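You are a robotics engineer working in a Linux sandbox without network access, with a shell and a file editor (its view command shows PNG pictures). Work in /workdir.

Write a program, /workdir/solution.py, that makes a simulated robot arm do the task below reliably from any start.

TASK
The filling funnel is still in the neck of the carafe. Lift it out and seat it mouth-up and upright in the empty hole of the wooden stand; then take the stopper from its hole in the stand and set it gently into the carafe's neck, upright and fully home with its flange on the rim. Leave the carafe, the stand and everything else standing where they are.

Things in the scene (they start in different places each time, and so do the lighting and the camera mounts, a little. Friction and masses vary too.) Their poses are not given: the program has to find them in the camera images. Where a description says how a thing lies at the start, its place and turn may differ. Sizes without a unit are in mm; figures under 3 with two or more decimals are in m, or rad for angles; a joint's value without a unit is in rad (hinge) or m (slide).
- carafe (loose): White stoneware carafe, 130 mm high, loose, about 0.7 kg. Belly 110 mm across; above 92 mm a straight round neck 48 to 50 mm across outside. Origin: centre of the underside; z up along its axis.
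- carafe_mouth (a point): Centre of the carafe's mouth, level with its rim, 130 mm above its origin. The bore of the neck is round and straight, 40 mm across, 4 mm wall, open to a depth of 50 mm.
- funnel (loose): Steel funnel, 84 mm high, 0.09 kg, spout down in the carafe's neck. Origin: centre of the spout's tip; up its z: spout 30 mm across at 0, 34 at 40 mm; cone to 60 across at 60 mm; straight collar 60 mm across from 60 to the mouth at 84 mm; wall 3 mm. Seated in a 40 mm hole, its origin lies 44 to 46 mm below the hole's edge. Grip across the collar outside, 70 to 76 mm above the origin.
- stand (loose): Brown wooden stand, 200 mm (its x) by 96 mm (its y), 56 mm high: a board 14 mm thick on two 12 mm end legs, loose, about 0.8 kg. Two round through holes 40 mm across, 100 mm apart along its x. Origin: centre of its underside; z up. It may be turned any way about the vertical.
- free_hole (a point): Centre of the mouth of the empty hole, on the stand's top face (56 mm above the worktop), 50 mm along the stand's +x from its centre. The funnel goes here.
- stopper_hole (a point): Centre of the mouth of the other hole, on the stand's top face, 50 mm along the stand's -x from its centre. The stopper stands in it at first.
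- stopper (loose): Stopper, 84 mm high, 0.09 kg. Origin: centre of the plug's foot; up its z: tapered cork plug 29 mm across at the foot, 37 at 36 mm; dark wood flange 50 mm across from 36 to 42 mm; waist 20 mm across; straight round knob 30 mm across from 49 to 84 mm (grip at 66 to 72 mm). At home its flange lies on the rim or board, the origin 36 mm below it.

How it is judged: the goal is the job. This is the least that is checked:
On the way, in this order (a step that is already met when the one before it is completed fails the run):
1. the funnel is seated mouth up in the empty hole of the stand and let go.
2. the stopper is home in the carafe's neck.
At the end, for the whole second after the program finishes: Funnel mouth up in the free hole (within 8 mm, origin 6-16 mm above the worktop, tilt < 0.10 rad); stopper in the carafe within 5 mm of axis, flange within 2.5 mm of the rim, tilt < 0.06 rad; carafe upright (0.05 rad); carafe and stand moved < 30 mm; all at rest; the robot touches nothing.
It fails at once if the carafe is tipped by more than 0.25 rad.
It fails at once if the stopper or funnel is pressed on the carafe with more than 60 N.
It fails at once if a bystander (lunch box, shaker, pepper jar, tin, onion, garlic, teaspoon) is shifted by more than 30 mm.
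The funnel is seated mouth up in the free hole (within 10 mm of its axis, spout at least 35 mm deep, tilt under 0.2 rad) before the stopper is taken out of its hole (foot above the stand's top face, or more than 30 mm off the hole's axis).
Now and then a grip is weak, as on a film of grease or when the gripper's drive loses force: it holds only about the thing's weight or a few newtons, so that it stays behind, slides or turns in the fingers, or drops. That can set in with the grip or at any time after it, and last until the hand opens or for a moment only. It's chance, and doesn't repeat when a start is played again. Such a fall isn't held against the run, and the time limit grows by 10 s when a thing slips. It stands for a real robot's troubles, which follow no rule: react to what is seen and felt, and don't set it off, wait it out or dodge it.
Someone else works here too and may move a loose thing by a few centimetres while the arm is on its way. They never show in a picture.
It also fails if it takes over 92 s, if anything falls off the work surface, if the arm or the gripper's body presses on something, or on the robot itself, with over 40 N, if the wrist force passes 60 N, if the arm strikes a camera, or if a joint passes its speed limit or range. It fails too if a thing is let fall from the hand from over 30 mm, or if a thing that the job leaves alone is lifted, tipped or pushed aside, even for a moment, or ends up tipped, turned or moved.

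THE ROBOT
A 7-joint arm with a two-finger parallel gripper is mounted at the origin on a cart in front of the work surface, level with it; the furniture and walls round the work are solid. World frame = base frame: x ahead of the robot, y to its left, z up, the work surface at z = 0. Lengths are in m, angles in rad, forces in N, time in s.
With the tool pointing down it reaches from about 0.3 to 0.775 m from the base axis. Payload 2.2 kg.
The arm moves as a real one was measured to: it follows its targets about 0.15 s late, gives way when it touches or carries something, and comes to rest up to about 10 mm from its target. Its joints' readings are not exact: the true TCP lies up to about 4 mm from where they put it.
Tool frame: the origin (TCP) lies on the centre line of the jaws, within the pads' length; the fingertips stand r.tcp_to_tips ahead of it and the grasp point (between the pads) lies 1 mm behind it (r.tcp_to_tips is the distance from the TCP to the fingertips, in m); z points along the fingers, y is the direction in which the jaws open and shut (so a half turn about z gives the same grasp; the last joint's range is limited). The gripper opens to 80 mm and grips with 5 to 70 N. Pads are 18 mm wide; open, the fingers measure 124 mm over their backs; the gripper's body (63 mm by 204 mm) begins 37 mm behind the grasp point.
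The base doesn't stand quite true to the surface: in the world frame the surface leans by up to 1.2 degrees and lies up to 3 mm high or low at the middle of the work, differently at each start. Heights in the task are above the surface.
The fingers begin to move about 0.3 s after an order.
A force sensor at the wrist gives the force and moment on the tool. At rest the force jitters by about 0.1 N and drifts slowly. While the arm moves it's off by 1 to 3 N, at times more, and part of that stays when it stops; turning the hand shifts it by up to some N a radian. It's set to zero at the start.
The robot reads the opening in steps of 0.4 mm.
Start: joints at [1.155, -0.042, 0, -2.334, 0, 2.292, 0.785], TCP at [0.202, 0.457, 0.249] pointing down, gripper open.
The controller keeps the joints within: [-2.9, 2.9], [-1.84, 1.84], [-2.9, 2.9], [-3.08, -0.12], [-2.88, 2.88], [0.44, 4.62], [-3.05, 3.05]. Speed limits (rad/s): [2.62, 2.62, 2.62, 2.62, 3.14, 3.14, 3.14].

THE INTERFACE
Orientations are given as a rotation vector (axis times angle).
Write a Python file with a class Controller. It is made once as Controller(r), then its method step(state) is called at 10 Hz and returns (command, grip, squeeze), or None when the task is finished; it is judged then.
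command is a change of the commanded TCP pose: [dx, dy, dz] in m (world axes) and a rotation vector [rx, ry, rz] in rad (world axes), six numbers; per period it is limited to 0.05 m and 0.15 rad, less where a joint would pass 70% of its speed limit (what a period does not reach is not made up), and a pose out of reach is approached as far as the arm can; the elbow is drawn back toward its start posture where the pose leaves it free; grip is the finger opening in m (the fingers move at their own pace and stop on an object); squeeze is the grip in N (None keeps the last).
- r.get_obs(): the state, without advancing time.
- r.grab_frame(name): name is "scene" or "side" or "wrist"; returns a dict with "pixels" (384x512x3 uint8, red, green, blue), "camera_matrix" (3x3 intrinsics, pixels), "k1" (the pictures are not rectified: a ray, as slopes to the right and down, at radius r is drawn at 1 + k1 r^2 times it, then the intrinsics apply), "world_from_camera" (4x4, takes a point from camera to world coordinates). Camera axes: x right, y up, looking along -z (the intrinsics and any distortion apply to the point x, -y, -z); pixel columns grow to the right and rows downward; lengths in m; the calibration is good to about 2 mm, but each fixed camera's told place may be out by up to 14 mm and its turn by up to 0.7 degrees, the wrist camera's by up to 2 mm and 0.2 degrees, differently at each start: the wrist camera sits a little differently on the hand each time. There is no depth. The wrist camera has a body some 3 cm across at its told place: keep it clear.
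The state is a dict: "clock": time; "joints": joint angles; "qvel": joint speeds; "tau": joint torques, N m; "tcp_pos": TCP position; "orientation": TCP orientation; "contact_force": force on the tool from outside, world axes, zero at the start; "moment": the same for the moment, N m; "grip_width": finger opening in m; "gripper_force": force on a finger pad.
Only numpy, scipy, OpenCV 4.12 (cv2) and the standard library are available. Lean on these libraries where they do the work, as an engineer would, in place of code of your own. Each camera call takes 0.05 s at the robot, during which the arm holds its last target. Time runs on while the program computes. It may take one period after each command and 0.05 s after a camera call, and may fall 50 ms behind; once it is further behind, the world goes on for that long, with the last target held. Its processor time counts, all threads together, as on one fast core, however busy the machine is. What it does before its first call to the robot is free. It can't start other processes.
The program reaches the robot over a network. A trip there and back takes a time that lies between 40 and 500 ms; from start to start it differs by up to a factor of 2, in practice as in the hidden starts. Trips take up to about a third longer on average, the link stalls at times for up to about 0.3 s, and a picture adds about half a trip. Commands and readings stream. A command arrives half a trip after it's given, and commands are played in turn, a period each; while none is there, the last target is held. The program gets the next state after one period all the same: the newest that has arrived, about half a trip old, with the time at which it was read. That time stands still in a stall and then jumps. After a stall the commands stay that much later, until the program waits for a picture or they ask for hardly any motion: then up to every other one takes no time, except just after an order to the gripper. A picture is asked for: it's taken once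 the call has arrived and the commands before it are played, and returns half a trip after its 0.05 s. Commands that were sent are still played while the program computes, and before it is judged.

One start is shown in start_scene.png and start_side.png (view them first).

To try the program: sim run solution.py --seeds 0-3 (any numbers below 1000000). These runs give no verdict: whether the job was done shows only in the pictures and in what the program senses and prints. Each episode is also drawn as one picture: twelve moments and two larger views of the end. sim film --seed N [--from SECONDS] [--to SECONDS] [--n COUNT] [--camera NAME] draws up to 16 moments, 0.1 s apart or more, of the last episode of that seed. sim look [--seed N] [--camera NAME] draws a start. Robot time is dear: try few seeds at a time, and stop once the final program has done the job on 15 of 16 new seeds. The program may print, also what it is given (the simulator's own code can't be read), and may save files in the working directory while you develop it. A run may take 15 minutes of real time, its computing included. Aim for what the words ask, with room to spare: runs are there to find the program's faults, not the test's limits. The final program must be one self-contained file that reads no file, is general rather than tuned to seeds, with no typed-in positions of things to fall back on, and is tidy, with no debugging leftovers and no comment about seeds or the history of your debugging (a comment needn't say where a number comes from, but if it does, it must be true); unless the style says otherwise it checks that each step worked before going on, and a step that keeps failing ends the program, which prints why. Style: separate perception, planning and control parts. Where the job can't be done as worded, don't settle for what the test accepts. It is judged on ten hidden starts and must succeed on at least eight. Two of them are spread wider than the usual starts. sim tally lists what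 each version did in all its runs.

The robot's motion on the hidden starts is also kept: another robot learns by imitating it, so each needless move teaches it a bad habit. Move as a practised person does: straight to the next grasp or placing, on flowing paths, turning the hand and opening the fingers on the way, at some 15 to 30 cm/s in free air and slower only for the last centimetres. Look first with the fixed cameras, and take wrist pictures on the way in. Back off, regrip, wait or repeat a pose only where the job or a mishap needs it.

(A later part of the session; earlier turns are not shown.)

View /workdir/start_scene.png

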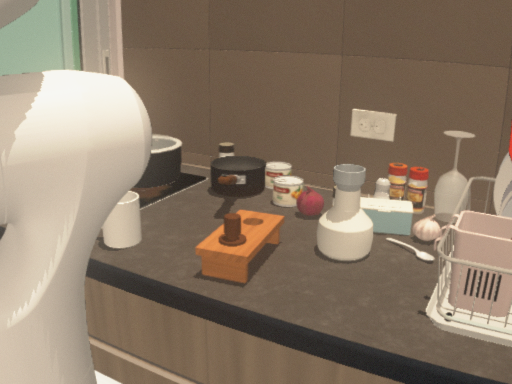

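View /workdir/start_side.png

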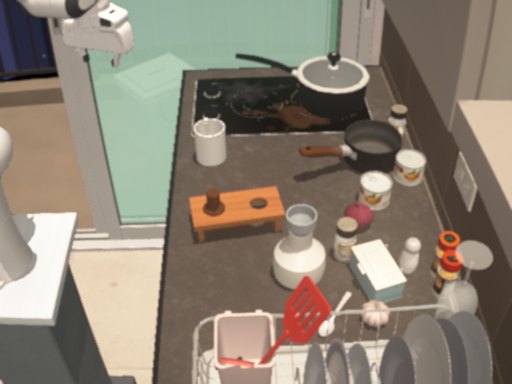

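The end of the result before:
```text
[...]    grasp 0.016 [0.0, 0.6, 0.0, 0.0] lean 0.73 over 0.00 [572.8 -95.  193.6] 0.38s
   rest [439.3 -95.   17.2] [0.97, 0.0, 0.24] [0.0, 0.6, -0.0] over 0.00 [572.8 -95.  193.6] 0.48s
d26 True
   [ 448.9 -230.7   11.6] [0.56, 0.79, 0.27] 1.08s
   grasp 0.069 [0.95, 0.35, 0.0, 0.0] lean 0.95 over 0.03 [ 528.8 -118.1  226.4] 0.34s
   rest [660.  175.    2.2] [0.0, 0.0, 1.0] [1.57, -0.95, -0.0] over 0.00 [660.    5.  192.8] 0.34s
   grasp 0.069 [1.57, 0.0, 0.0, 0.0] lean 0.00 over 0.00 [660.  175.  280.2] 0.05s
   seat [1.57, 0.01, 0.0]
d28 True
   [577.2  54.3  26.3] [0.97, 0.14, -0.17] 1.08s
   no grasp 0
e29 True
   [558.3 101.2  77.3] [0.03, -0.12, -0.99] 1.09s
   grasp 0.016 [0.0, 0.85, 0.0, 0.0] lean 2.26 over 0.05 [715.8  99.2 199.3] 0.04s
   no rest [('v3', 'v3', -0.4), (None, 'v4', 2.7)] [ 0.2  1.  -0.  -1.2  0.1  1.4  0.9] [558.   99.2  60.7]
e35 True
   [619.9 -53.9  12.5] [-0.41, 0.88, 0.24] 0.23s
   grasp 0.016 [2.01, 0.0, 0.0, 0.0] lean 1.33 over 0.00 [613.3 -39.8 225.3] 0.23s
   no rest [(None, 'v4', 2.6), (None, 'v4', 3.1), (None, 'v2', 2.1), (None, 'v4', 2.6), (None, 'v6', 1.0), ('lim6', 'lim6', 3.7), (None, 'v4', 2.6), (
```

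```bash
cd /workdir && PYTHONPATH=dev python3 - <<'E'
from ed import edit
s=open('src/e_plan.py').read()
a=s.index('def can_follow');b=s.index('def hand_pose')
s=s[:a]+'''def strains(joints, path):
    """For each step of a path, the largest joint speed as a share of its limit; infinite once out of range."""
    shares = np.full(len(path), np.inf)
    for i, target in enumerate(path):
        last, joints = joints, track(joints, target)[0]
        margin = np.minimum(joints - JOINT_RANGE[:, 0], JOINT_RANGE[:, 1] - joints)
        if margin.min() < 0.12 or joints[3] > STRAIGHT_ELBOW:
            break
        shares[i] = (np.abs(joints - last) / (JOINT_SPEED * PERIOD)).max()
    return shares


# A choice made, the path to the place from which a picture is taken, and the motion foreseen after that.
Approach = namedtuple("Approach", "choice path sequel")


def first_reachable(joints, approaches):
    """The first of the approaches that the arm can follow, slowed to half speed if need be; or None."""
    for choice, path, sequel in approaches:
        shares = strains(joints, path + sequel)
        if shares.max() < 1.0:
            if shares[:len(path)].max() > 0.55:
                path = path[:1] + [T for a, b in zip(path, path[1:]) for T in (nudge(a, difference(b, a) / 2), b)]
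            return Approach(choice, path, sequel)
    return None


'''+s[b:]
s=s.replace("ELBOW_PULL = ","STRAIGHT_ELBOW = -0.7\nELBOW_PULL = ")
open('src/e_plan.py','w').write(s)
edit('src/a_geom.py',("from itertools import chain, product, tee","from itertools import product"))
E
python3 dev/z.py | cut -c1-150
```

```text
a22 True
   [571.2  68.9  14.8] [-0.96, -0.14, 0.24] 0.21s
   grasp 0.074 [0.14, -0.35, 0.4, 0.0] lean 0.98 over 0.07 [416.3 114.8 215.7] 0.24s
   rest [480.   85.   -1.7] [0.0, 0.0, 1.0] [1.05, 0.98, -0.0] over 0.01 [566.6 235.  189.3] 0.28s
   grasp 0.074 [1.12, 0.0, 0.0, 0.0] lean 0.00 over 0.00 [480.   85.  281.3] 0.05s
   seat [1.57, 0.0, -0.0]
a21 True
   [605.8  95.4  20.6] [0.72, -0.65, 0.24] 0.48s
   grasp 0.074 [2.41, -0.35, -0.2, 0.0] lean 0.97 over 0.09 [736.   24.2 231.6] 0.23s
   rest [480.   85.    2.8] [0.0, 0.0, 1.0] [2.62, 0.97, 0.0] over 0.52 [330.2 171.5 194.2] 0.30s
   grasp 0.074 [2.62, 0.0, 0.0, 0.0] lean 0.00 over 0.00 [480.   85.  285.8] 0.05s
   seat [1.57, 0.0, -0.0]
a20 True
   [634.1 -58.6  21.5] [0.98, -0.2, -0.07] 1.01s
   grasp 0.016 [-0.2, -0.7, -0.2, -0.25] lean 2.27 over 0.00 [541.   23.3 177.1] 0.17s
   no rest [('v0', 'v0', 1.3), ('v0', 'v0', 1.8), (None, 'lim6', -1.8), ('v0', 'v0', 2.4), (None, 'v0', -1.3), ('v0', 'v0', 1.8)] [ 0.7  1.  -0.7 -2.1
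a23 True
   [502.3  99.   29.8] [-0.94, 0.29, -0.16] 0.31s
   no grasp 0
b24 True
   [526.9 106.5  17.6] [-0.93, -0.27, 0.26] 0.35s
hit pose [np.float64(2.587642346398305), np.float64(1.421863967079227), np.float64(0.7568543189662997), np.float64(0.49957331964525126), np.float64(0.
   grasp 0.016 [0.29, 0.0, 0.2, 0.25] lean 1.26 over 0.00 [490.8 136.  226.9] 0.17s
   rest [680.4 -14.7  17.8] [-0.49, -0.84, 0.24] [1.27, -0.09, 0.06] over 0.03 [678.6 -48.7 229.6] 0.29s
   grasp 0.074 [1.05, -0.8, 0.0, 0.0] lean 0.53 over 0.63 [ 569.5 -206.7  181.4] 0.35s
   seat [1.05, 0.52, -0.0]
b25 True
   [485.8  67.2  21.6] [-0.57, 0.82, 0.0] 1.21s
   grasp 0.016 [2.18, -0.35, 0.0, 0.0] lean 1.92 over 0.00 [517.5  21.4 218. ] 0.19s
   rest [660.   -0.5  41.1] [0.0, 0.96, -0.27] [1.57, -0.35, -0.0] over 0.00 [660.  -56.8 226.2] 0.24s
   grasp 0.069 [1.57, 0.0, 0.0, 0.0] lean 1.84 over 0.00 [660.   66.  231.7] 0.41s
   rest [660.   -0.5  41.1] [0.0, 0.96, -0.27] [1.57, -0.27, -0.0] over 0.00 [660.   11.3 231. ] 0.25s
   grasp 0.069 [1.57, 0.0, 0.0, 0.0] lean 1.84 over 0.00 [660.   66.  231.7] 0.39s
   rest [660.   -0.5  41.1] [0.0, 0.96, -0.27] [1.57, -0.27, -0.0] over 0.00 [660.   11.3 231. ] 0.25s
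   grasp 0.069 [1.57, 0.0, 0.0, 0.0] lean 1.84 over 0.00 [660.   66.  231.7] 0.39s
   rest [660.   -0.5  41.1] [0.0, 0.96, -0.27] [1.57, -0.27, -0.0] over 0.00 [660.   11.3 231. ] 0.25s
b26 True
   [602.9 -48.7 135.5] [-0.01, -0.05, -1.0] 0.83s
   grasp 0.016 [1.57, 0.85, 0.0, 0.0] lean 2.34 over 0.00 [602.8 107.6 257.4] 0.04s
   rest [ 475.5 -140.    37.2] [-0.96, 0.0, -0.27] [3.14, -0.77, 0.0] over 0.04 [ 606.2 -140.8  175.9] 0.26s
   grasp 0.016 [3.14, 0.0, 0.0, 0.0] lean 1.84 over 0.00 [ 460.1 -140.   242. ] 0.43s
   rest [ 520.5 -140.    37.2] [-0.96, 0.0, -0.27] [3.14, -0.27, 0.0] over 0.02 [ 561.7 -140.   227.1] 0.23s
   grasp 0.069 [3.14, 0.0, 0.0, 0.0] lean 1.84 over 0.00 [ 454.  -140.   227.8] 0.38s
   rest [515.1 -29.8  37.2] [-0.83, -0.48, -0.27] [3.67, -0.27, 0.0] over 0.00 [504.9 -35.6 227.1] 0.38s
   grasp 0.069 [-2.62, -0.35, 0.0, 0.0] lean 2.19 over 0.00 [519.5 -27.2 215.2] 0.30s
   rest [515.1 -29.8  37.2] [-0.83, -0.48, -0.27] [3.67, -0.62, 0.0] over 0.00 [561.8  -2.8 195.7] 0.30s
b27 False
c24 True
   [537.3  38.8  25.3] [0.98, 0.05, -0.2] 1.05s
   grasp 0.016 [0.05, 0.0, 0.0, 0.5] lean 1.77 over 0.00 [552.9  39.7 231.1] 0.16s
   rest [ 439.5 -140.    36.4] [0.96, 0.0, -0.27] [0.49, -0.23, -0.0] over 0.03 [ 412.4 -162.2  228.5] 0.28s
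   grasp 0.016 [0.0, 0.0, 0.2, 0.0] lean 1.84 over 0.00 [ 453.9 -180.   237.3] 0.26s
   rest [ 680.2 -130.1   36.4] [-0.48, 0.83, -0.27] [2.09, -0.27, -0.0] over 0.31 [ 700.9 -165.8  226.3] 0.31s
   grasp 0.069 [2.09, 0.0, 0.0, 0.0] lean 1.84 over 0.00 [647.  -72.5 227. ] 0.43s
   rest [ 680.2 -130.1   36.4] [-0.48, 0.83, -0.27] [2.09, -0.27, -0.0] over 0.07 [ 674.4 -119.9  226.3] 0.29s
   grasp 0.069 [2.09, 0.0, 0.0, 0.0] lean 1.84 over 0.00 [647.  -72.5 227. ] 0.42s
   rest [ 680.2 -130.1   36.4] [-0.48, 0.83, -0.27] [2.09, -0.27, -0.0] over 0.07 [ 674.4 -119.9  226.3] 0.29s
c25 True
   [535.1  52.3  20. ] [0.28, 0.93, 0.22] 0.23s
   grasp 0.016 [1.28, 0.0, 0.0, 0.0] lean 1.35 over 0.00 [539.6  67.3 232.5] 0.26s
   rest [660.   -0.7  14.8] [0.0, 0.97, 0.24] [1.57, -0.02, 0.0] over 0.00 [660.   10.3 227.6] 0.25s
   grasp 0.074 [1.57, 0.8, 0.0, 0.0] lean 0.53 over 0.00 [660.  221.  178.3] 0.41s
   seat [1.57, -0.52, 0.0]
c26 True
   [440.9   5.   10. ] [0.55, -0.8, 0.25] 0.34s
   grasp 0.069 [2.17, -0.35, 0.4, 0.0] lean 0.97 over 0.27 [ 465.5 -149.9  210.6] 0.21s
   rest [480.  -95.   -1.1] [0.0, 0.0, 1.0] [2.09, 0.97, -0.0] over 0.00 [394.   53.9 186.6] 0.45s
   grasp 0.069 [2.02, 0.0, 0.0, 0.0] lean 0.00 over 0.00 [480.  -95.  276.9] 0.05s
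   seat [1.57, 0.01, 0.0]
c27 True
   [684.   45.6  20.5] [0.88, 0.38, 0.28] 0.49s
   grasp 0.074 [0.41, 0.0, 0.0, 0.0] lean 1.29 over 0.00 [749.   74.1 250.3] 0.47s
   rest [ 500.4 -175.3   17.2] [-0.49, 0.84, 0.24] [2.09, 0.04, -0.0] over 0.00 [ 460.3 -105.8  244. ] 0.69s
   grasp 0.074 [2.09, 0.8, 0.0, 0.0] lean 0.53 over 0.00 [389.5  16.7 180.7] 0.44s
   seat [1.57, -0.53, -0.0]
d26 True
   [ 448.9 -230.7   11.6] [0.56, 0.79, 0.27] 1.12s
   grasp 0.069 [0.95, 0.35, 0.0, 0.0] lean 0.95 over 0.03 [ 528.8 -118.1  226.4] 0.36s
   rest [660.  175.    2.2] [0.0, 0.0, 1.0] [1.57, -0.95, -0.0] over 0.00 [660.    5.  192.8] 0.36s
   grasp 0.069 [1.57, 0.0, 0.0, 0.0] lean 0.00 over 0.00 [660.  175.  280.2] 0.05s
   seat [1.57, 0.01, 0.0]
d28 True
   [577.2  54.3  26.3] [0.97, 0.14, -0.17] 1.13s
   no grasp 0
e29 True
   [558.3 101.2  77.3] [0.03, -0.12, -0.99] 1.09s
   grasp 0.016 [0.0, 0.85, 0.0, 0.0] lean 2.26 over 0.05 [715.8  99.2 199.3] 0.04s
   no rest [('v3', 'v3', -0.4), (None, 'v4', 2.7)] [ 0.2  1.  -0.  -1.2  0.1  1.4  0.9] [558.   99.2  60.7]
e35 True
   [619.9 -53.9  12.5] [-0.41, 0.88, 0.24] 0.25s
   grasp 0.016 [2.01, 0.0, 0.0, 0.0] lean 1.33 over 0.00 [613.3 -39.8 225.3] 0.23s
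   rest [500.4 -14.7  17.2] [-0.49, -0.84, 0.24] [-2.09, -0.0, 0.0] over 0.00 [492.8 -27.9 230.1] 0.41s
   grasp 0.074 [1.05, -0.8, 0.0, 0.0] lean 0.53 over 0.56 [ 389.5 -206.7  180.8] 0.44s
   seat [1.83, 0.53, 0.0]
```

```bash
cd /workdir && PYTHONPATH=dev python3 - <<'E'
from ed import edit
s=open('src/e_plan.py').read()
a=s.index('        crowded, held = crowding(');b=s.index('    return sorted(costs, key=costs.get)',a)
s=s[:a]+'''        crowded, held = crowding(hand, grasp.hold.opening, scene, [part.shape]), held_pose(T, grasp, hand)
        if socket:
            costs[grasp] = crowded + yaw_cost(hand, present)
        elif crowded < 2 * CRAMPED:
            regrasps = 2 - can_stand(part, grasp.hold, held) - can_seat(part, grasp.hold, held)
            awkward = grasp.lean ** 2 + abs(grasp.roll) + 3 * abs(grasp.skew) + min(seating_lean(held), MOST_LEAN) ** 2
            costs[grasp] = 3 * crowded + 4 * regrasps + awkward + yaw_cost(hand, present) / 2
'''+s[b:]
open('src/e_plan.py','w').write(s)
E
python3 dev/z.py | cut -c1-130
```

```text
a22 True
   [571.2  68.9  14.8] [-0.96, -0.14, 0.24] 0.23s
   grasp 0.074 [0.14, -0.35, 0.4, 0.0] lean 0.98 over 0.07 [416.3 114.8 215.7] 0.26s
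   rest [480.   85.   -1.7] [0.0, 0.0, 1.0] [1.05, 0.98, -0.0] over 0.01 [566.6 235.  189.3] 0.29s
   grasp 0.074 [1.57, 0.0, 0.0, 0.0] lean 0.00 over 0.00 [480.   85.  281.3] 0.05s
   seat [1.57, 0.0, -0.0]
a21 True
   [605.8  95.4  20.6] [0.72, -0.65, 0.24] 0.47s
   grasp 0.074 [2.41, -0.8, 0.0, 0.0] lean 0.52 over 0.09 [770.4 -53.2 184.3] 0.29s
   seat [1.57, 0.52, -0.0]
a20 True
   [634.1 -58.6  21.5] [0.98, -0.2, -0.07] 1.05s
   grasp 0.016 [-0.2, -0.35, -0.2, -0.5] lean 1.86 over 0.00 [618.9  13.4 212.8] 0.17s
   rest [705.   -0.5  36.2] [0.0, 0.96, -0.27] [1.08, -0.33, -0.0] over 0.00 [673.5 -45.2 222.5] 0.24s
   grasp 0.069 [4.71, -1.0, 0.0, 0.0] lean 0.84 over 0.00 [705.  241.9 130.7] 0.46s
   rest [660.   -5.    0.1] [0.0, 0.0, 1.0] [1.57, 0.84, -0.0] over 0.00 [660.  150.7 208.4] 0.30s
   grasp 0.069 [1.57, 0.0, 0.0, 0.0] lean 0.00 over 0.00 [660.   -5.  278.1] 0.05s
   seat [1.57, 0.01, -0.01]
a23 True
   [502.3  99.   29.8] [-0.94, 0.29, -0.16] 0.32s
   no grasp 0
b24 True
   [526.9 106.5  17.6] [-0.93, -0.27, 0.26] 0.37s
hit pose [np.float64(2.587642346398305), np.float64(1.421863967079227), np.float64(0.7568543189662997), np.float64(0.4995733196452
   grasp 0.016 [0.29, 0.0, 0.2, 0.25] lean 1.26 over 0.00 [490.8 136.  226.9] 0.17s
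   rest [680.4 -14.7  17.8] [-0.49, -0.84, 0.24] [1.27, -0.09, 0.06] over 0.03 [678.6 -48.7 229.6] 0.29s
   grasp 0.074 [1.05, -0.8, 0.0, 0.0] lean 0.53 over 0.63 [ 569.5 -206.7  181.4] 0.35s
   seat [1.05, 0.52, -0.0]
b25 True
   [485.8  67.2  21.6] [-0.57, 0.82, 0.0] 1.25s
   grasp 0.016 [2.18, -0.35, 0.0, 0.0] lean 1.92 over 0.00 [517.5  21.4 218. ] 0.20s
   rest [660.   -0.5  41.1] [0.0, 0.96, -0.27] [1.57, -0.35, -0.0] over 0.00 [660.  -56.8 226.2] 0.25s
   grasp 0.069 [4.71, -0.8, 0.0, 0.0] lean 1.04 over 0.00 [660.  215.9 168.3] 0.44s
   rest [615.  40.   5.] [0.0, 0.0, 1.0] [1.57, 1.04, -0.0] over 0.00 [615.  220.3 179.7] 0.30s
   grasp 0.069 [1.57, 0.0, 0.0, 0.0] lean 0.00 over 0.00 [615.  40. 283.] 0.05s
   seat [1.57, -0.0, 0.02]
b26 True
   [602.9 -48.7 135.5] [-0.01, -0.05, -1.0] 0.78s
   grasp 0.016 [1.57, 0.85, 0.0, 0.0] lean 2.34 over 0.00 [602.8 107.6 257.4] 0.04s
   rest [ 475.5 -140.    37.2] [-0.96, 0.0, -0.27] [3.14, -0.77, 0.0] over 0.04 [ 606.2 -140.8  175.9] 0.25s
   grasp 0.069 [6.28, -0.8, 0.0, 0.0] lean 1.04 over 0.17 [ 259.1 -140.   164.4] 0.47s
   rest [660.  175.    1.1] [0.0, 0.0, 1.0] [2.62, 1.04, -0.0] over 0.20 [503.8 265.2 175.8] 0.90s
   grasp 0.069 [1.72, 0.0, 0.0, 0.0] lean 0.00 over 0.00 [660.  175.  279.1] 0.06s
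   seat [1.57, 0.0, 0.01]
b27 False
c24 True
   [537.3  38.8  25.3] [0.98, 0.05, -0.2] 1.02s
   grasp 0.016 [0.05, 0.0, 0.0, 0.5] lean 1.77 over 0.00 [552.9  39.7 231.1] 0.16s
   rest [ 439.5 -140.    36.4] [0.96, 0.0, -0.27] [0.49, -0.23, -0.0] over 0.03 [ 412.4 -162.2  228.5] 0.29s
   grasp 0.069 [3.14, -0.8, 0.0, -0.25] lean 1.07 over 0.38 [ 651.3 -177.1  163.7] 0.27s
   rest [615.  -95.    0.3] [0.0, 0.0, 1.0] [0.65, 1.0, -0.46] over 0.00 [684.1  74.3 170.5] 0.33s
   grasp 0.069 [1.27, 0.0, 0.0, 0.0] lean 0.00 over 0.00 [615.  -95.  278.3] 0.05s
   seat [1.57, -0.01, -0.01]
c25 True
   [535.1  52.3  20. ] [0.28, 0.93, 0.22] 0.22s
   grasp 0.016 [1.28, 0.0, 0.0, 0.0] lean 1.35 over 0.00 [539.6  67.3 232.5] 0.25s
   rest [660.   -0.7  14.8] [0.0, 0.97, 0.24] [1.57, -0.02, 0.0] over 0.00 [660.   10.3 227.6] 0.23s
   grasp 0.074 [1.57, 0.8, 0.0, 0.0] lean 0.53 over 0.00 [660.  221.  178.3] 0.40s
   seat [1.57, -0.52, 0.0]
c26 True
   [440.9   5.   10. ] [0.55, -0.8, 0.25] 0.32s
   grasp 0.069 [2.17, -0.35, 0.4, -0.25] lean 1.07 over 0.16 [ 441.2 -143.6  210.6] 0.20s
   rest [ 435.  -140.    -1.1] [0.0, 0.0, 1.0] [1.2, 1.01, -0.44] over 0.00 [412.   41.8 168.4] 0.68s
   grasp 0.069 [1.42, 0.0, 0.0, 0.0] lean 0.00 over 0.00 [ 435.  -140.   276.9] 0.05s
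   seat [1.57, 0.01, 0.0]
c27 True
   [684.   45.6  20.5] [0.88, 0.38, 0.28] 0.47s
   grasp 0.074 [0.41, 0.35, -0.4, 0.25] lean 1.04 over 0.38 [768.2 172.1 224.9] 0.66s
   rest [525.  -50.    2.6] [0.0, 0.0, 1.0] [1.92, -0.98, -0.41] over 0.62 [ 500.8 -228.4  182.8] 0.51s
   grasp 0.074 [1.87, 0.0, 0.0, 0.0] lean 0.00 over 0.00 [525.  -50.  285.6] 0.05s
   seat [1.57, -0.0, -0.0]
d26 True
   [ 448.9 -230.7   11.6] [0.56, 0.79, 0.27] 1.08s
   grasp 0.069 [0.95, 0.8, -0.2, 0.25] lean 0.59 over 0.00 [522.8 -28.9 173.7] 0.41s
   seat [1.71, -0.52, -0.27]
d28 True
   [577.2  54.3  26.3] [0.97, 0.14, -0.17] 1.09s
   no grasp 0
e29 True
   [558.3 101.2  77.3] [0.03, -0.12, -0.99] 1.07s
   grasp 0.016 [0.0, 0.85, 0.0, 0.0] lean 2.26 over 0.05 [715.8  99.2 199.3] 0.04s
   no rest [('v3', 'v3', -0.4), (None, 'v4', 2.7)] [ 0.2  1.  -0.  -1.2  0.1  1.4  0.9] [558.   99.2  60.7]
e35 True
   [619.9 -53.9  12.5] [-0.41, 0.88, 0.24] 0.23s
   grasp 0.016 [2.01, 0.0, 0.0, 0.0] lean 1.33 over 0.00 [613.3 -39.8 225.3] 0.22s
   rest [500.4 -14.7  17.2] [-0.49, -0.84, 0.24] [-2.09, -0.0, 0.0] over 0.00 [492.8 -27.9 230.1] 0.40s
   grasp 0.074 [1.05, -0.8, 0.0, 0.0] lean 0.53 over 0.56 [ 389.5 -206.7  180.8] 0.42s
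   seat [1.83, 0.53, 0.0]
```

```bash
cd /workdir && cat src/*.py > solution.py && wc -l solution.py && awk 'length>120{print FILENAME": "FNR": "length}' src/*.py; python3 -m pyflakes solution.py 2>&1 | head; python3 - <<'E'
import re,ast
s=open('/workdir/solution.py').read();t=ast.parse(s)
names=set()
for n in ast.walk(t):
    if isinstance(n,(ast.FunctionDef,ast.ClassDef)):names.add(n.name)
    if isinstance(n,ast.Name) and isinstance(n.ctx,ast.Store):names.add(n.id)
    if isinstance(n,ast.Attribute) and isinstance(n.ctx,ast.Store):names.add(n.attr)
    if isinstance(n,ast.arg):names.add(n.arg)
print([n for n in names if len(re.findall(r'\b%s\b'%n,s))<2])
E
sed -n '/^def silhouette/,$p' solution.py
```

```text
1622 solution.py
src/e_plan.py: 25: 125
src/f_ctrl.py: 154: 121
['Controller']
def silhouette(picture, bodies, margin=2):
    """Mask of the pixels within margin of the convex hulls of the placed bodies."""
    mask = np.zeros(picture.rgb.shape[:2], np.uint8)
    for shape, T in bodies:
        pixels = np.clip(picture.project(carry(T, shape.skin)), -2000, 2000).round().astype(np.int32)
        cv2.fillConvexPoly(mask, cv2.convexHull(pixels), 1)
    return cv2.dilate(mask, np.ones((2 * margin + 1,) * 2, np.uint8)) > 0


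def tone_at(picture, points):
    pixels = picture.project(points)
    return np.median(sample(picture.tones, pixels[None, picture.shows(pixels)])[0], axis=0)


def likeness(picture, tone):
    """How closely each pixel has the given colour, in light or in shade (0..1)."""
    offset = picture.tones - tone.astype(np.float32)
    allowed = 0.045 + 0.17 * np.linalg.norm(tone[1:])
    return np.exp(-(offset[..., 1] ** 2 + offset[..., 2] ** 2) / (2 * allowed ** 2) - (offset[..., 0] / 0.2) ** 4)


def resting_pose(shape, place, slope, heading):
    """Pose of a shape resting with its middle above place, its axis rising by slope toward heading."""
    T = pose(turn=heading * UP) @ pose(turn=(0, np.pi / 2 - slope, 0))
    return pose(place - np.r_[carry(T, shape.centre)[:2], carry(T, shape.skin)[:, 2].min()]) @ T


def colour_patches(picture, alike, shape, level):
    """Places at the given level where a shape would make the likeliest patches of its colour."""
    size = 0.014 * picture.focal / picture.eye[2]
    blobs = cv2.GaussianBlur(alike, (0, 0), size)
    blobs -= 0.7 * cv2.GaussianBlur(blobs, (0, 0), 3 * size)
    rays = [picture.ray((column, row)) for row, column in peaks(blobs, 14, 2 * int(2 * size) + 1)
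            if blobs[row, column] > 0.05]
    drop = level + shape.radius - picture.eye[2]
    return [picture.eye + ray * drop / ray[2] - shape.radius * UP for ray in rays]


def credibility(picture, alike, shape, T, screens):
    """Near 1 if a shape at pose T would be mostly in sight, and the picture has its colour there."""
    body = [(shape, T)]
    seen, whole = (len(outline_of(picture, body, hiding).points) for hiding in (screens, ()))
    if not seen:
        return 0.0
    return ramp(seen / whole, 0.4, 0.65) * ramp(alike[silhouette(picture, body, 0)].mean(), 0.1, 0.3)


def fit_resting(picture, alike, part, place, screens):
    """The resting pose near the place that best explains the picture."""
    shape, shifts = part.shape, level_shifts(28 * MM, 3 * picture.eye[2] / picture.focal)
    headings = np.linspace(0, 2 * np.pi, 30, endpoint=False)
    tries = {attitude: match(picture, [(shape, pose())], resting_pose(shape, place, *attitude), shifts, screens)
             for attitude in [(np.pi / 2, 0), (-np.pi / 2, 0), *product(part.slopes[:1], headings)]}
    fits = []
    for rough_slope, heading in sorted(tries, key=lambda attitude: -tries[attitude].support)[:3]:
        under = np.r_[carry(tries[rough_slope, heading].pose, shape.centre)[:2], place[2]]
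        for slope in part.slopes if rough_slope in part.slopes else (rough_slope,):
            T, support = locate_part(picture, shape, resting_pose(shape, under, slope, heading), screens, LOOSE, 8 * MM)
            fits.append(Fit(T, support * credibility(picture, alike, shape, T, screens)))
    return best_of(fits)


class Clutter:
    """Where unknown things may stand: a point is free if some picture shows bare worktop behind it.

    Each picture is tied to the stand as it shows it, which takes out the cameras' placing errors.
    """

    def __init__(self):
        self.views = []

    def add(self, picture, stand, known, screens=()):
        """known are the bodies accounted for elsewhere; nothing is learnt behind the screens."""
        covered, screened = silhouette(picture, known), silhouette(picture, screens)
        pixels = picture.project(carry(stand, level_shifts(0.25, 0.015)))
        columns, rows = pixels[picture.shows(pixels)].astype(int).T
        around = picture.tones[rows, columns][~(covered | screened)[rows, columns]]
        if len(around) > 20:
            offset = picture.tones - np.median(around, axis=0)
            shade = offset[..., 0] / Picture.CHANNELS[0].sum()
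            bare = (np.hypot(offset[..., 1], offset[..., 2]) < 0.075) & (shade > -0.85) & (shade < 0.42)
            self.views.append((picture, cv2.blur(np.float32((bare | covered) & ~screened), (3, 3)), stand))

    def doubt(self, points, stand, pool):
        """For each point, 0 if it is seen to be free and 1 if something may be there; pool joins the views."""
        local = carry(inverse(stand), points)
        free = [sample(mask, picture.project(carry(T, local))[None])[0] for picture, mask, T in self.views]
        return 1 - pool(free or [np.zeros(len(points))], axis=0)


class Scene:
    """What is known of the things, kept up to date from pictures."""

    def __init__(self, pictures):
        carafe, stand = survey_carafe(pictures), survey_stand(pictures)
        self.support = min(carafe.support, stand.support)
        self.poses = {CARAFE: carafe.pose, BOARD: stand.pose}
        self.viewed_from = {}  # pose of the wrist camera when it last located each holder
        self.sockets = {part: part.origin for part in PARTS}  # the hole each part is in, or None
        self.parts = {part: self.seat(part.origin) for part in PARTS}  # pose of each part, None if unknown
        self.tones = {}  # colour of each part, once it has been seen from close by
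        self.bumps = []  # (place of the hand, level direction) of obstacles that were felt
        self.clutter = Clutter()
        for picture in pictures:
            shown = locate(picture, STAND_WITH_STOPPER, stand.pose, 24 * MM).pose
            self.clutter.add(picture, shown, placed(self.bodies(), shown @ inverse(stand.pose)))

    def seat(self, socket):
        return self.poses[socket[0]] @ socket[1]

    def bodies(self, but=()):
        known = [*self.poses.items(), *((part.shape, T) for part, T in self.parts.items() if T is not None)]
        return [body for body in known if body[0] not in but]

    def put(self, part, socket=None, T=None):
        self.sockets[part] = socket
        self.parts[part] = self.seat(socket) if T is None and socket else T

    def is_home(self, part):
        return self.sockets[part] is part.home

    def is_seated(self, part, socket, T):
        """Whether a part at pose T is down in the socket."""
        local = inverse(self.seat(socket)) @ T
        middle = carry(local, part.depth * UP) - part.depth * UP
        return np.hypot(*middle[:2]) < 4.5 * MM and abs(middle[2]) < 3.5 * MM and tilt(local) < 0.08

    def doubt(self, points, pool=np.max):
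        return self.clutter.doubt(points, self.poses[BOARD], pool)

    def middle(self):
        return (self.poses[CARAFE] + self.poses[BOARD])[:3, 3] / 2

    def note_clutter(self, picture, screens):
        self.clutter.add(picture, self.poses[BOARD], self.bodies(), screens)

    def note_bump(self, hand, pushed):
        """Remember an obstacle: on the side the push came from, or else under one of the fingers."""
        self.bumps.append((hand[:3, 3], pushed if pushed.any() else hand[:3, 1]))

    def see_holder(self, picture, holder, screens):
        """Locate the carafe or the stand with what sits in it; returns whether it was seen."""
        inside = [part for part, socket in self.sockets.items() if socket and socket[0] is holder]
        model = [(holder, pose()), *((part.shape, self.sockets[part][1]) for part in inside)]
        others = [*screens, *self.bodies(but=[shape for shape, _ in model])]
        # The height found earlier holds only for a like view, as the arm's errors change with its posture.
        last = self.viewed_from.get(holder)
        like_view = last is not None and np.abs(last[2] - picture.pose[2]).max() < 0.07
        fit = relocate(picture, model, self.poses[holder], others, SLIDING if like_view else RESTING)
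        if fit.support < SEEN:
            unmoved = np.linalg.norm((fit.pose - self.poses[holder])[:2, 3]) < 8 * MM
            return last is not None and unmoved and fit.support > GLIMPSED
        self.poses[holder], self.viewed_from[holder] = fit.pose, picture.pose
        for part in inside:
            self.put(part, self.sockets[part])
        return True

    def confirm(self, picture, part, screens):
        """Whether a part is seen in the socket it is believed to be in; changes no belief."""
        others = [*screens, *self.bodies(but=[part.shape])]
        fit = locate_part(picture, part.shape, self.parts[part], others, SEATED)
        return fit.support > SEEN and self.is_seated(part, self.sockets[part], fit.pose)

    def see_part(self, picture, part, screens):
        """Refine a part's pose, or else forget it; returns whether it was seen."""
        others = [*screens, *self.bodies(but=[part.shape])]
        fit = Fit(None, 0.0)
        if self.sockets[part]:
            fit = locate_part(picture, part.shape, self.parts[part], others, SEATED)
        if fit.support < SURE:
            fit = best_of([fit, locate_part(picture, part.shape, self.parts[part], others, LOOSE, 30 * MM)])
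        if fit.support < SURE and not self.sockets[part]:
            fit = best_of([fit, self._search_fallen(picture, part, others)])
        if not self._accept(picture, part, fit, SEEN):
            return False
        if part not in self.tones:
            patch = level_shifts(10 * MM, 2 * MM) + part.hold.height * UP
            self.tones[part] = tone_at(picture, carry(fit.pose, patch))
        return True

    def find_part(self, picture, part, screens):
        """Look everywhere for a part, first in the holes; returns whether it was found."""
        others = [*screens, *self.bodies(but=[part.shape])]
        alike = likeness(picture, self.tones[part])
        seats = [raised(self.poses[holder] @ pose(mouth), -part.depth) for holder, mouth in MOUTHS]
        fits = [locate_part(picture, part.shape, seat, others, LOOSE, 6 * MM) for seat in seats]
        fit = best_of(Fit(T, support * credibility(picture, alike, part.shape, T, others)) for T, support in fits)
        if fit.support < SURE:
            fallen = self._search_fallen(picture, part, others)
            elsewhere = np.linalg.norm((fallen.pose - fit.pose)[:2, 3]) > 15 * MM
            if fit.support < SEEN or (elsewhere and fallen.support > fit.support):
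                fit = fallen
        return self._accept(picture, part, fit, WORTH_A_LOOK)

    def _search_fallen(self, picture, part, screens):
        """Try the patches of the part's colour that lie within reach, where there used to be nothing."""
        def plausible(middle):
            return 0.3 < np.hypot(*middle[:2]) < 0.85 and self.doubt(middle + level_shifts(8 * MM, 8 * MM)).mean() < 0.5

        def stands_out(T):
            ring = silhouette(picture, [(part.shape, T)], 10) & ~silhouette(picture, [(part.shape, T)], 3)
            return (alike * ~board)[ring].mean() < 0.4

        stand, alike = self.poses[BOARD], likeness(picture, self.tones[part])
        board = silhouette(picture, [(BOARD, stand)], 0)
        on_worktop = colour_patches(picture, alike * ~silhouette(picture, screens, 0), part.shape, stand[2, 3])
        on_stand = colour_patches(picture, alike * board, part.shape, stand[2, 3] + Board.TOP)
        best = Fit(pose(), 0.0)
        for place in [place for place in on_worktop if plausible(place + 10 * MM * UP)][:3] + on_stand[:3]:
            fit = fit_resting(picture, alike, part, place, screens)
            if fit.support > best.support and plausible(carry(fit.pose, part.shape.centre)) and stands_out(fit.pose):
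                best = fit
            if best.support > SURE:
                break
        return best

    def _accept(self, picture, part, fit, least):
        if fit.support < least:
            self.put(part)
            return False
        # One picture tells the range poorly, so a pose may be slid along the line of sight into a socket.
        sight = carry(fit.pose, part.hold.height * UP) - picture.eye
        for socket in (part.origin, part.home):
            slide = np.clip((self.seat(socket) - fit.pose)[2, 3] / sight[2], -0.035, 0.035)
            T = pose(slide * sight) @ fit.pose
            if self.is_seated(part, socket, T):
                self.put(part, socket, T)
                return True
        self.put(part, None, fit.pose)
        return True

# ------------------------------------------------------------------ planning

FREE_SPEED, NEAR_SPEED, CLOSE_SPEED = 0.28, 0.13, 0.06  # m/s: in free air, closing in, in among things
LOOK_SPEED = 0.04       # m/s on reaching the place where a wrist picture is taken
ACCELERATION = 0.6      # m/s^2
TURN_SPEED = 1.0        # rad/s
USUAL_YAW = np.pi / 2   # camera on the left, jaws fore and aft: the hand is narrow along the worktop
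HANDY_YAWS = USUAL_YAW + np.linspace(-1.5, 1.5, 21)
ALL_YAWS = np.linspace(0, 2 * np.pi, 24, endpoint=False)
TOUCH_SPEED = 0.016     # m/s over the last millimetres to a seat
CARRY_HEIGHT = 0.235    # of the TCP, at which a carried part passes over everything
LOOKOUT_HEIGHT = 0.31
GRASP_POINT = pose((0, 0, -1 * MM))
RELEASE_GAP = 12 * MM   # by how much the fingers open to let go
UPRIGHT = 0.5           # rad; a part tilted by less is taken from straight above
SEATING_LEAN = 0.6      # rad; a hand that leans more does not see a hole well enough to find it
MOST_LEAN = 1.1         # rad
CRAMPED = 1.0           # crowding beyond which a hand pose is avoided if there is a choice

# Per joint: link length, link offset, link twist in quarter turns.
LINKS = [(0, 0.333, 0), (0, 0, -1), (0, 0.316, 1), (0.0825, 0, 1), (-0.0825, 0.384, -1), (0, 0, 1), (0.088, 0, 1)]
LINK_POSES = [pose((length, 0, 0), (twist * np.pi / 2, 0, 0)) @ pose(offset * UP) for length, offset, twist in LINKS]
TOOL = pose((0, 0, 0.2096), (0, 0, -np.pi / 4))
JOINT_RANGE = np.array([(-2.9, 2.9), (-1.84, 1.84), (-2.9, 2.9), (-3.08, -0.12), (-2.88, 2.88), (0.44, 4.62), (-3.05, 3.05)])
JOINT_SPEED = np.array([2.62] * 4 + [3.14] * 3)
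STRAIGHT_ELBOW = -0.7
ELBOW_PULL = 0.066 * np.array([0, 0, 1, 0, 1, 0, 0])  # per period, toward the start posture


def kinematics(joints):
    """Tool pose and Jacobian."""
    T, frames = np.eye(4), []
    for link, angle in zip(LINK_POSES, joints):
        T = T @ link @ pose(turn=angle * UP)
        frames.append(T)
    T, frames = T @ TOOL, np.array(frames)
    axes = frames[:, :3, 2]
    return T, np.c_[np.cross(axes, T[:3, 3] - frames[:, :3, 3]), axes].T


def track(joints, target):
    """The joints, and the Jacobian, after one period of following the target."""
    joints = joints * (1 - ELBOW_PULL)
    for _ in range(2):
        T, J = kinematics(joints)
        joints = joints + J.T @ np.linalg.solve(J @ J.T + 1e-4 * np.eye(6), difference(target, T))
    return joints, J


def strains(joints, path):
    """For each step of a path, the largest joint speed as a share of its limit; infinite once out of range."""
< truncated lines 287-736 >
...ouched" for a light contact below height touch_below, "blocked" for a firm one
        above it, "stopped" if stop() came true, and "arrived" otherwise.
        """
        self.trimming = True
        forces, outcome = [], None

        def ended():
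            nonlocal outcome
            low = self.state["tcp_pos"][2] < touch_below
            if not low or len(forces) < 3:
                forces.append(self.force)
            push = self.force - np.median(forces[-9:], axis=0)
            if stop():
                outcome = "stopped"
            elif low and push[2] > 2.0:
                outcome = "touched"
            elif push[2] > 6 or np.linalg.norm(push) > 8:
                outcome = "blocked"
                self.pushed = unit(push * [1, 1, 0]) * (np.hypot(*push[:2]) > 2.5)
            return outcome is not None

        if (yield from self.follow(path, ended)):
            if touch_below > -np.inf:
                self.trimming = False
                yield from self.wait(ended, 0.7)
            else:
                yield from self.wait(lambda: ended() or (np.abs(self.miss()) < np.array([1.2, 1.2, 7]) * MM).all(), 0.7)
        if outcome is not None:
            self.trimming = False
            self.reference = raised(self.reference, max(0.0, self.miss()[2] + (3 * MM if outcome == "blocked" else -MM)))
        return outcome or "arrived"

    def close_on(self, width, most):
        """Shut the fingers; returns whether they have a firm grip on something that wide, or up to most."""
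        self.opening = 0.0
        yield from self.wait(lambda: self.width < most, 1.6)
        self.trimming = False
        yield from self.wait(lambda: self.grips_firmly() or not self.holds(width), 0.6)
        return self.holds(width) and self.width < most and self.grips_firmly()

    def let_go(self, width):
        """Open the fingers and wait until they are off a part that wide."""
        width = min(max(width, self.width), 0.075)
        self.opening = min(width + RELEASE_GAP, 0.08)
        yield from self.wait(lambda: self.width > width + 1.5 * MM, 1.5)


class Cameras:
    """Takes pictures; a wrist picture comes with the pose the hand had at that moment."""

    def __init__(self, robot, arm):
        self.robot, self.arm = robot, arm
        picture = self.take("wrist")
        self.mount = inverse(arm.hand) @ picture.pose
        self.mount_error = sideways_mount_error(picture, arm.hand, arm.width)

    def take(self, name, shift=0.0):
        frame = self.robot.grab_frame(name)
        self.arm.state = self.robot.get_obs()
        return Picture({**frame, "world_from_camera": frame["world_from_camera"] @ pose((shift, 0, 0))})

    def fixed(self):
        return [self.take("scene"), self.take("side")]

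    def wrist(self):
        """A wrist picture, the hand's pose in it, and the bodies of the hand that screen the view."""
        picture = self.take("wrist", self.mount_error)
        hand = picture.pose @ inverse(self.mount @ pose((self.mount_error, 0, 0)))
        return picture, hand, placed(hand_model(self.arm.width), hand)



# ---------------------------------------------------------------------- task

class GiveUp(Exception):
    """A step keeps failing; the message says which."""


class Controller:
    """Runs the job as a script of generators, each of which yields once per period."""

    ATTEMPTS = 5  # at surveying, or at seating a part that is in hand
    PICKS = 8     # per part

    def __init__(self, robot):
        self.arm = Arm(robot.get_obs())
        self.cameras = Cameras(robot, self.arm)
        self.scene = None
        self.clear = 0.0        # height to rise to before moving sideways
        self.let_go_at = None   # pose of the hand when it last lost or released a part
        self.unchecked = None   # a part that has been let go but not yet seen at its home
        self.script = self.run()

    def step(self, state):
        self.arm.read(state)
        try:
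            next(self.script)
        except StopIteration:
            return None
        except GiveUp as reason:
            print(f"Stopped: {reason}.")
            return None
        return self.arm.command()

    def report(self, message):
        print(f"{self.arm.state['clock']:5.1f} s: {message}")

    def run(self):
        self.survey()
        attempts = dict.fromkeys(PARTS, 0)
        while part := next((part for part in PARTS if not self.scene.is_home(part)), None):
            if self.scene.parts[part] is None:
                yield from self.search(part)
                continue
            attempts[part] += 1
            if attempts[part] > self.PICKS:
                raise GiveUp(f"the {part.name} is not seated after {self.PICKS} attempts")
            grasp, held = (yield from self.pick(part)) or (None, None)
            if grasp and can_seat(part, grasp.hold, held):
                yield from self.place(part, held)
            elif grasp:
                yield from self.set_down(part, grasp.hold, held)
            # The funnel is normally checked in passing, in the picture taken above the stopper.
            if self.unchecked and (not grasp or self.scene.is_home(THE_STOPPER)):
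                yield from self.inspect()
        self.report("done: the funnel is in the stand and the stopper is in the carafe")

    def survey(self):
        for _ in range(self.ATTEMPTS):
            self.scene = Scene(self.cameras.fixed())
            if self.scene.support > GLIMPSED:
                return
        raise GiveUp("the fixed cameras do not show both the carafe and the stand")

    def travel(self, path, opening):
        """Follow a path with the hand empty, setting the fingers once they are clear."""
        for reference in path:
            if reference[2, 3] >= self.clear:
                self.arm.opening = opening
            self.arm.move_to(reference)
            yield
        self.arm.opening, self.clear = opening, 0.0

    def look(self, judge):
        """Whether judge(picture, screens) accepts a wrist picture; a second is taken at rest if need be."""
        picture, _, screens = self.cameras.wrist()
        if judge(picture, screens):
            return True
        yield from self.arm.settle()
        picture, _, screens = self.cameras.wrist()
        return judge(picture, screens)

    def pick(self, part):
        """Take the part from where it is; returns the grasp and the part's pose in the tool frame, or None."""
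        arm, scene = self.arm, self.scene
        socket, expected = scene.sockets[part], scene.parts[part]
        way = first_reachable(arm.joints, grasp_approaches(part, scene, arm.reference, self.clear))
        if way is None:
            raise GiveUp(f"there is no room or reach for the hand at the {part.name}")
        choice, hold = way.choice, way.choice.hold
        yield from self.travel(way.path, hold.opening)

        def ready(picture, screens):
            scene.put(part, socket, expected)
            if socket:
                scene.see_holder(picture, socket[0], screens)
            if self.unchecked and scene.confirm(picture, self.unchecked, screens):
                self.unchecked = None
            return scene.see_part(picture, part, screens) and not self.unchecked

        if not (yield from self.look(ready)):
            self.report(f"the {(self.unchecked or part).name} is not seen where it should be")
            return None
        found = scene.parts[part]
        grasp = grasp_pose(found, choice)
        if (scene.is_home(part) or np.linalg.norm(found[:3, 2] - expected[:3, 2]) > 0.25
                or not has_room(grasp, hold.opening, scene, [part.shape])):
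            self.report(f"the {part.name} does not lie as expected")
            return None

        self.clear = grasp[2, 3] + (40 * MM if socket else 0.13)
        entry = grasp[2, 3] + (22 * MM if socket else 60 * MM)
        if (yield from arm.descend(plan_descent(arm.reference, grasp, entry))) != "arrived":
            self.report(f"the hand met something on its way to the {part.name}")
            scene.note_bump(grasp, arm.pushed)
            return None
        if not (yield from arm.close_on(hold.width, hold.width + 5 * MM + 0.03 * abs(choice.skew))):
            self.report(f"no firm grip on the {part.name}")
            yield from arm.let_go(hold.width)
            return None
        return choice, held_pose(found, choice, arm.hand)

    def place(self, part, held):
        """Carry the held part to its home and seat it; the scene tells afterwards where it ended up."""
        arm, scene, hold = self.arm, self.scene, part.hold
        grasp, taken_from = arm.reference, (scene.sockets[part], scene.parts[part])
        scene.put(part)
        self.clear = max(grasp[2, 3] + part.depth + 5 * MM, 0.16)

        def over_origin(hand):
            return np.linalg.norm((hand - grasp)[:2, 3]) < 4 * MM

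        def slipping():
            return not arm.holds(hold.width) or (over_origin(arm.reference) and not arm.grips_firmly())

        look_height, aside = part.depth + 42 * MM, np.zeros(3)
        for attempt in range(self.ATTEMPTS):
            ways = seat_approaches(part, held, scene, arm.reference, self.clear, look_height)
            way = first_reachable(arm.joints, ways) if can_seat(part, hold, held) else None
            if seating_lean(held) > 0.15 and (way is None or attempt > 2):
                yield from self.set_down(part, hold, held)
                return
            if way is None:
                raise GiveUp(f"there is no room or reach for the hand at the {part.name}'s seat")
            if not (yield from arm.follow(way.path, slipping)):
                if arm.holds(hold.width):
                    self.report(f"the grip on the {part.name} is weak; putting it back")
                    yield from self.lower(hold, grasp, part.depth)
                elif over_origin(arm.hand):
                    self.report(f"the {part.name} stayed behind")
                else:
                    break
                yield from self.release(hold)
                scene.put(part, *taken_from)
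                return

            picture, hand, screens = self.cameras.wrist()
            if not arm.holds(hold.width):
                break
            held = locate_held(picture, part.shape, hand, arm.width, held)
            screens.append((part.shape, hand @ held))
            if not scene.see_holder(picture, part.home[0], screens):
                self.report(f"the {part.name}'s seat is not in sight")
                look_height += 25 * MM
                continue
            if part.home[0] is BOARD:
                scene.note_clutter(picture, screens)
            goal = pose(aside) @ seating_pose(held, scene.seat(part.home), way.choice)
            offset = difference(arm.reference, goal)
            self.clear = goal[2, 3] + part.depth + 20 * MM
            if (np.linalg.norm(offset[3:]) > 0.15 or offset[2] < part.depth + 18 * MM
                    or not has_room(goal, hold.width + RELEASE_GAP, scene)):
                self.report(f"the {part.name} or its seat has shifted")
                continue

            outcome = yield from self.lower(hold, goal, part.depth)
            if outcome == "stopped":
                break
            if outcome == "blocked":
                picture, hand, _ = self.cameras.wrist()
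                held = locate_held(picture, part.shape, hand, arm.width, held)
                if not scene.is_seated(part, part.home, hand @ held):
                    self.report(f"the {part.name} does not go in")
                    aside = 1.5 * MM * arm.pushed
                    if arm.hand[2, 3] < goal[2, 3] + part.depth - 10 * MM:  # past the rim: the hand is in the way
                        scene.note_bump(goal, arm.pushed)
                    continue
            yield from self.release(hold)
            scene.put(part, part.home)
            self.unchecked = part
            return
        else:
            raise GiveUp(f"the {part.name} cannot be put into its hole")
        self.report(f"the {part.name} has dropped")
        yield from self.release(hold)

    def set_down(self, part, hold, held):
        """Put the held part down in the open, where it can be taken in a better way."""
        arm, scene = self.arm, self.scene
        self.report(f"setting the {part.name} down to take it afresh")
        scene.put(part)
        way = first_reachable(arm.joints, resting_approaches(part, hold, held, scene, arm.reference))
        if way is None:
            raise GiveUp(f"there is no place to set the {part.name} down")
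        if (yield from arm.follow(way.path, lambda: not arm.holds(hold.width))):
            yield from self.lower(hold, raised(way.path[-1], -0.05), 30 * MM, slack=12 * MM)
            scene.put(part, None, way.choice)
        yield from self.release(hold)
        self.clear = 0.16

    def lower(self, hold, goal, depth, slack=4 * MM):
        """Lower the held part until it is felt to sit, which should be with the hand within slack of the goal."""
        arm, height = self.arm, goal[2, 3]
        path = plan_descent(arm.reference, raised(goal, -slack), height + depth + 3 * MM, 2 * slack)
        return (yield from arm.descend(path, lambda: not arm.holds(hold.width), height + slack + 2 * MM))

    def release(self, hold):
        self.clear = self.arm.reference[2, 3] + 28 * MM
        self.let_go_at = self.arm.reference
        yield from self.arm.let_go(hold.width)

    def inspect(self):
        """Look from above where the last part was let go, and check that it sits as it should."""
        arm, scene, part = self.arm, self.scene, self.unchecked
        above = raised(self.let_go_at, 0.06)
        yield from self.travel(plan_transit(arm.reference, above, self.clear, 0.0, end_speed=0.0), arm.opening)

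        def seated(picture, screens):
            scene.put(part, part.home)
            scene.see_holder(picture, part.home[0], screens)
            return scene.see_part(picture, part, screens) and scene.is_home(part)

        if not (yield from self.look(seated)):
            self.report(f"the {part.name} is not seated")
        self.unchecked = None

    def search(self, part):
        """Look over the worktop from above for a part that is missing."""
        arm, scene = self.arm, self.scene
        for lookout in lookouts(arm.reference[:3, 3], scene):
            path = plan_transit(arm.reference, lookout, self.clear, CARRY_HEIGHT, end_speed=0.0)
            yield from self.travel(path, 0.08)
            picture, _, screens = self.cameras.wrist()
            for holder in (BOARD, CARAFE):
                scene.see_holder(picture, holder, screens)
            found = scene.find_part(picture, part, screens)
            scene.note_clutter(picture, screens)
            if found:
                return
        raise GiveUp(f"the {part.name} is nowhere to be seen")
```

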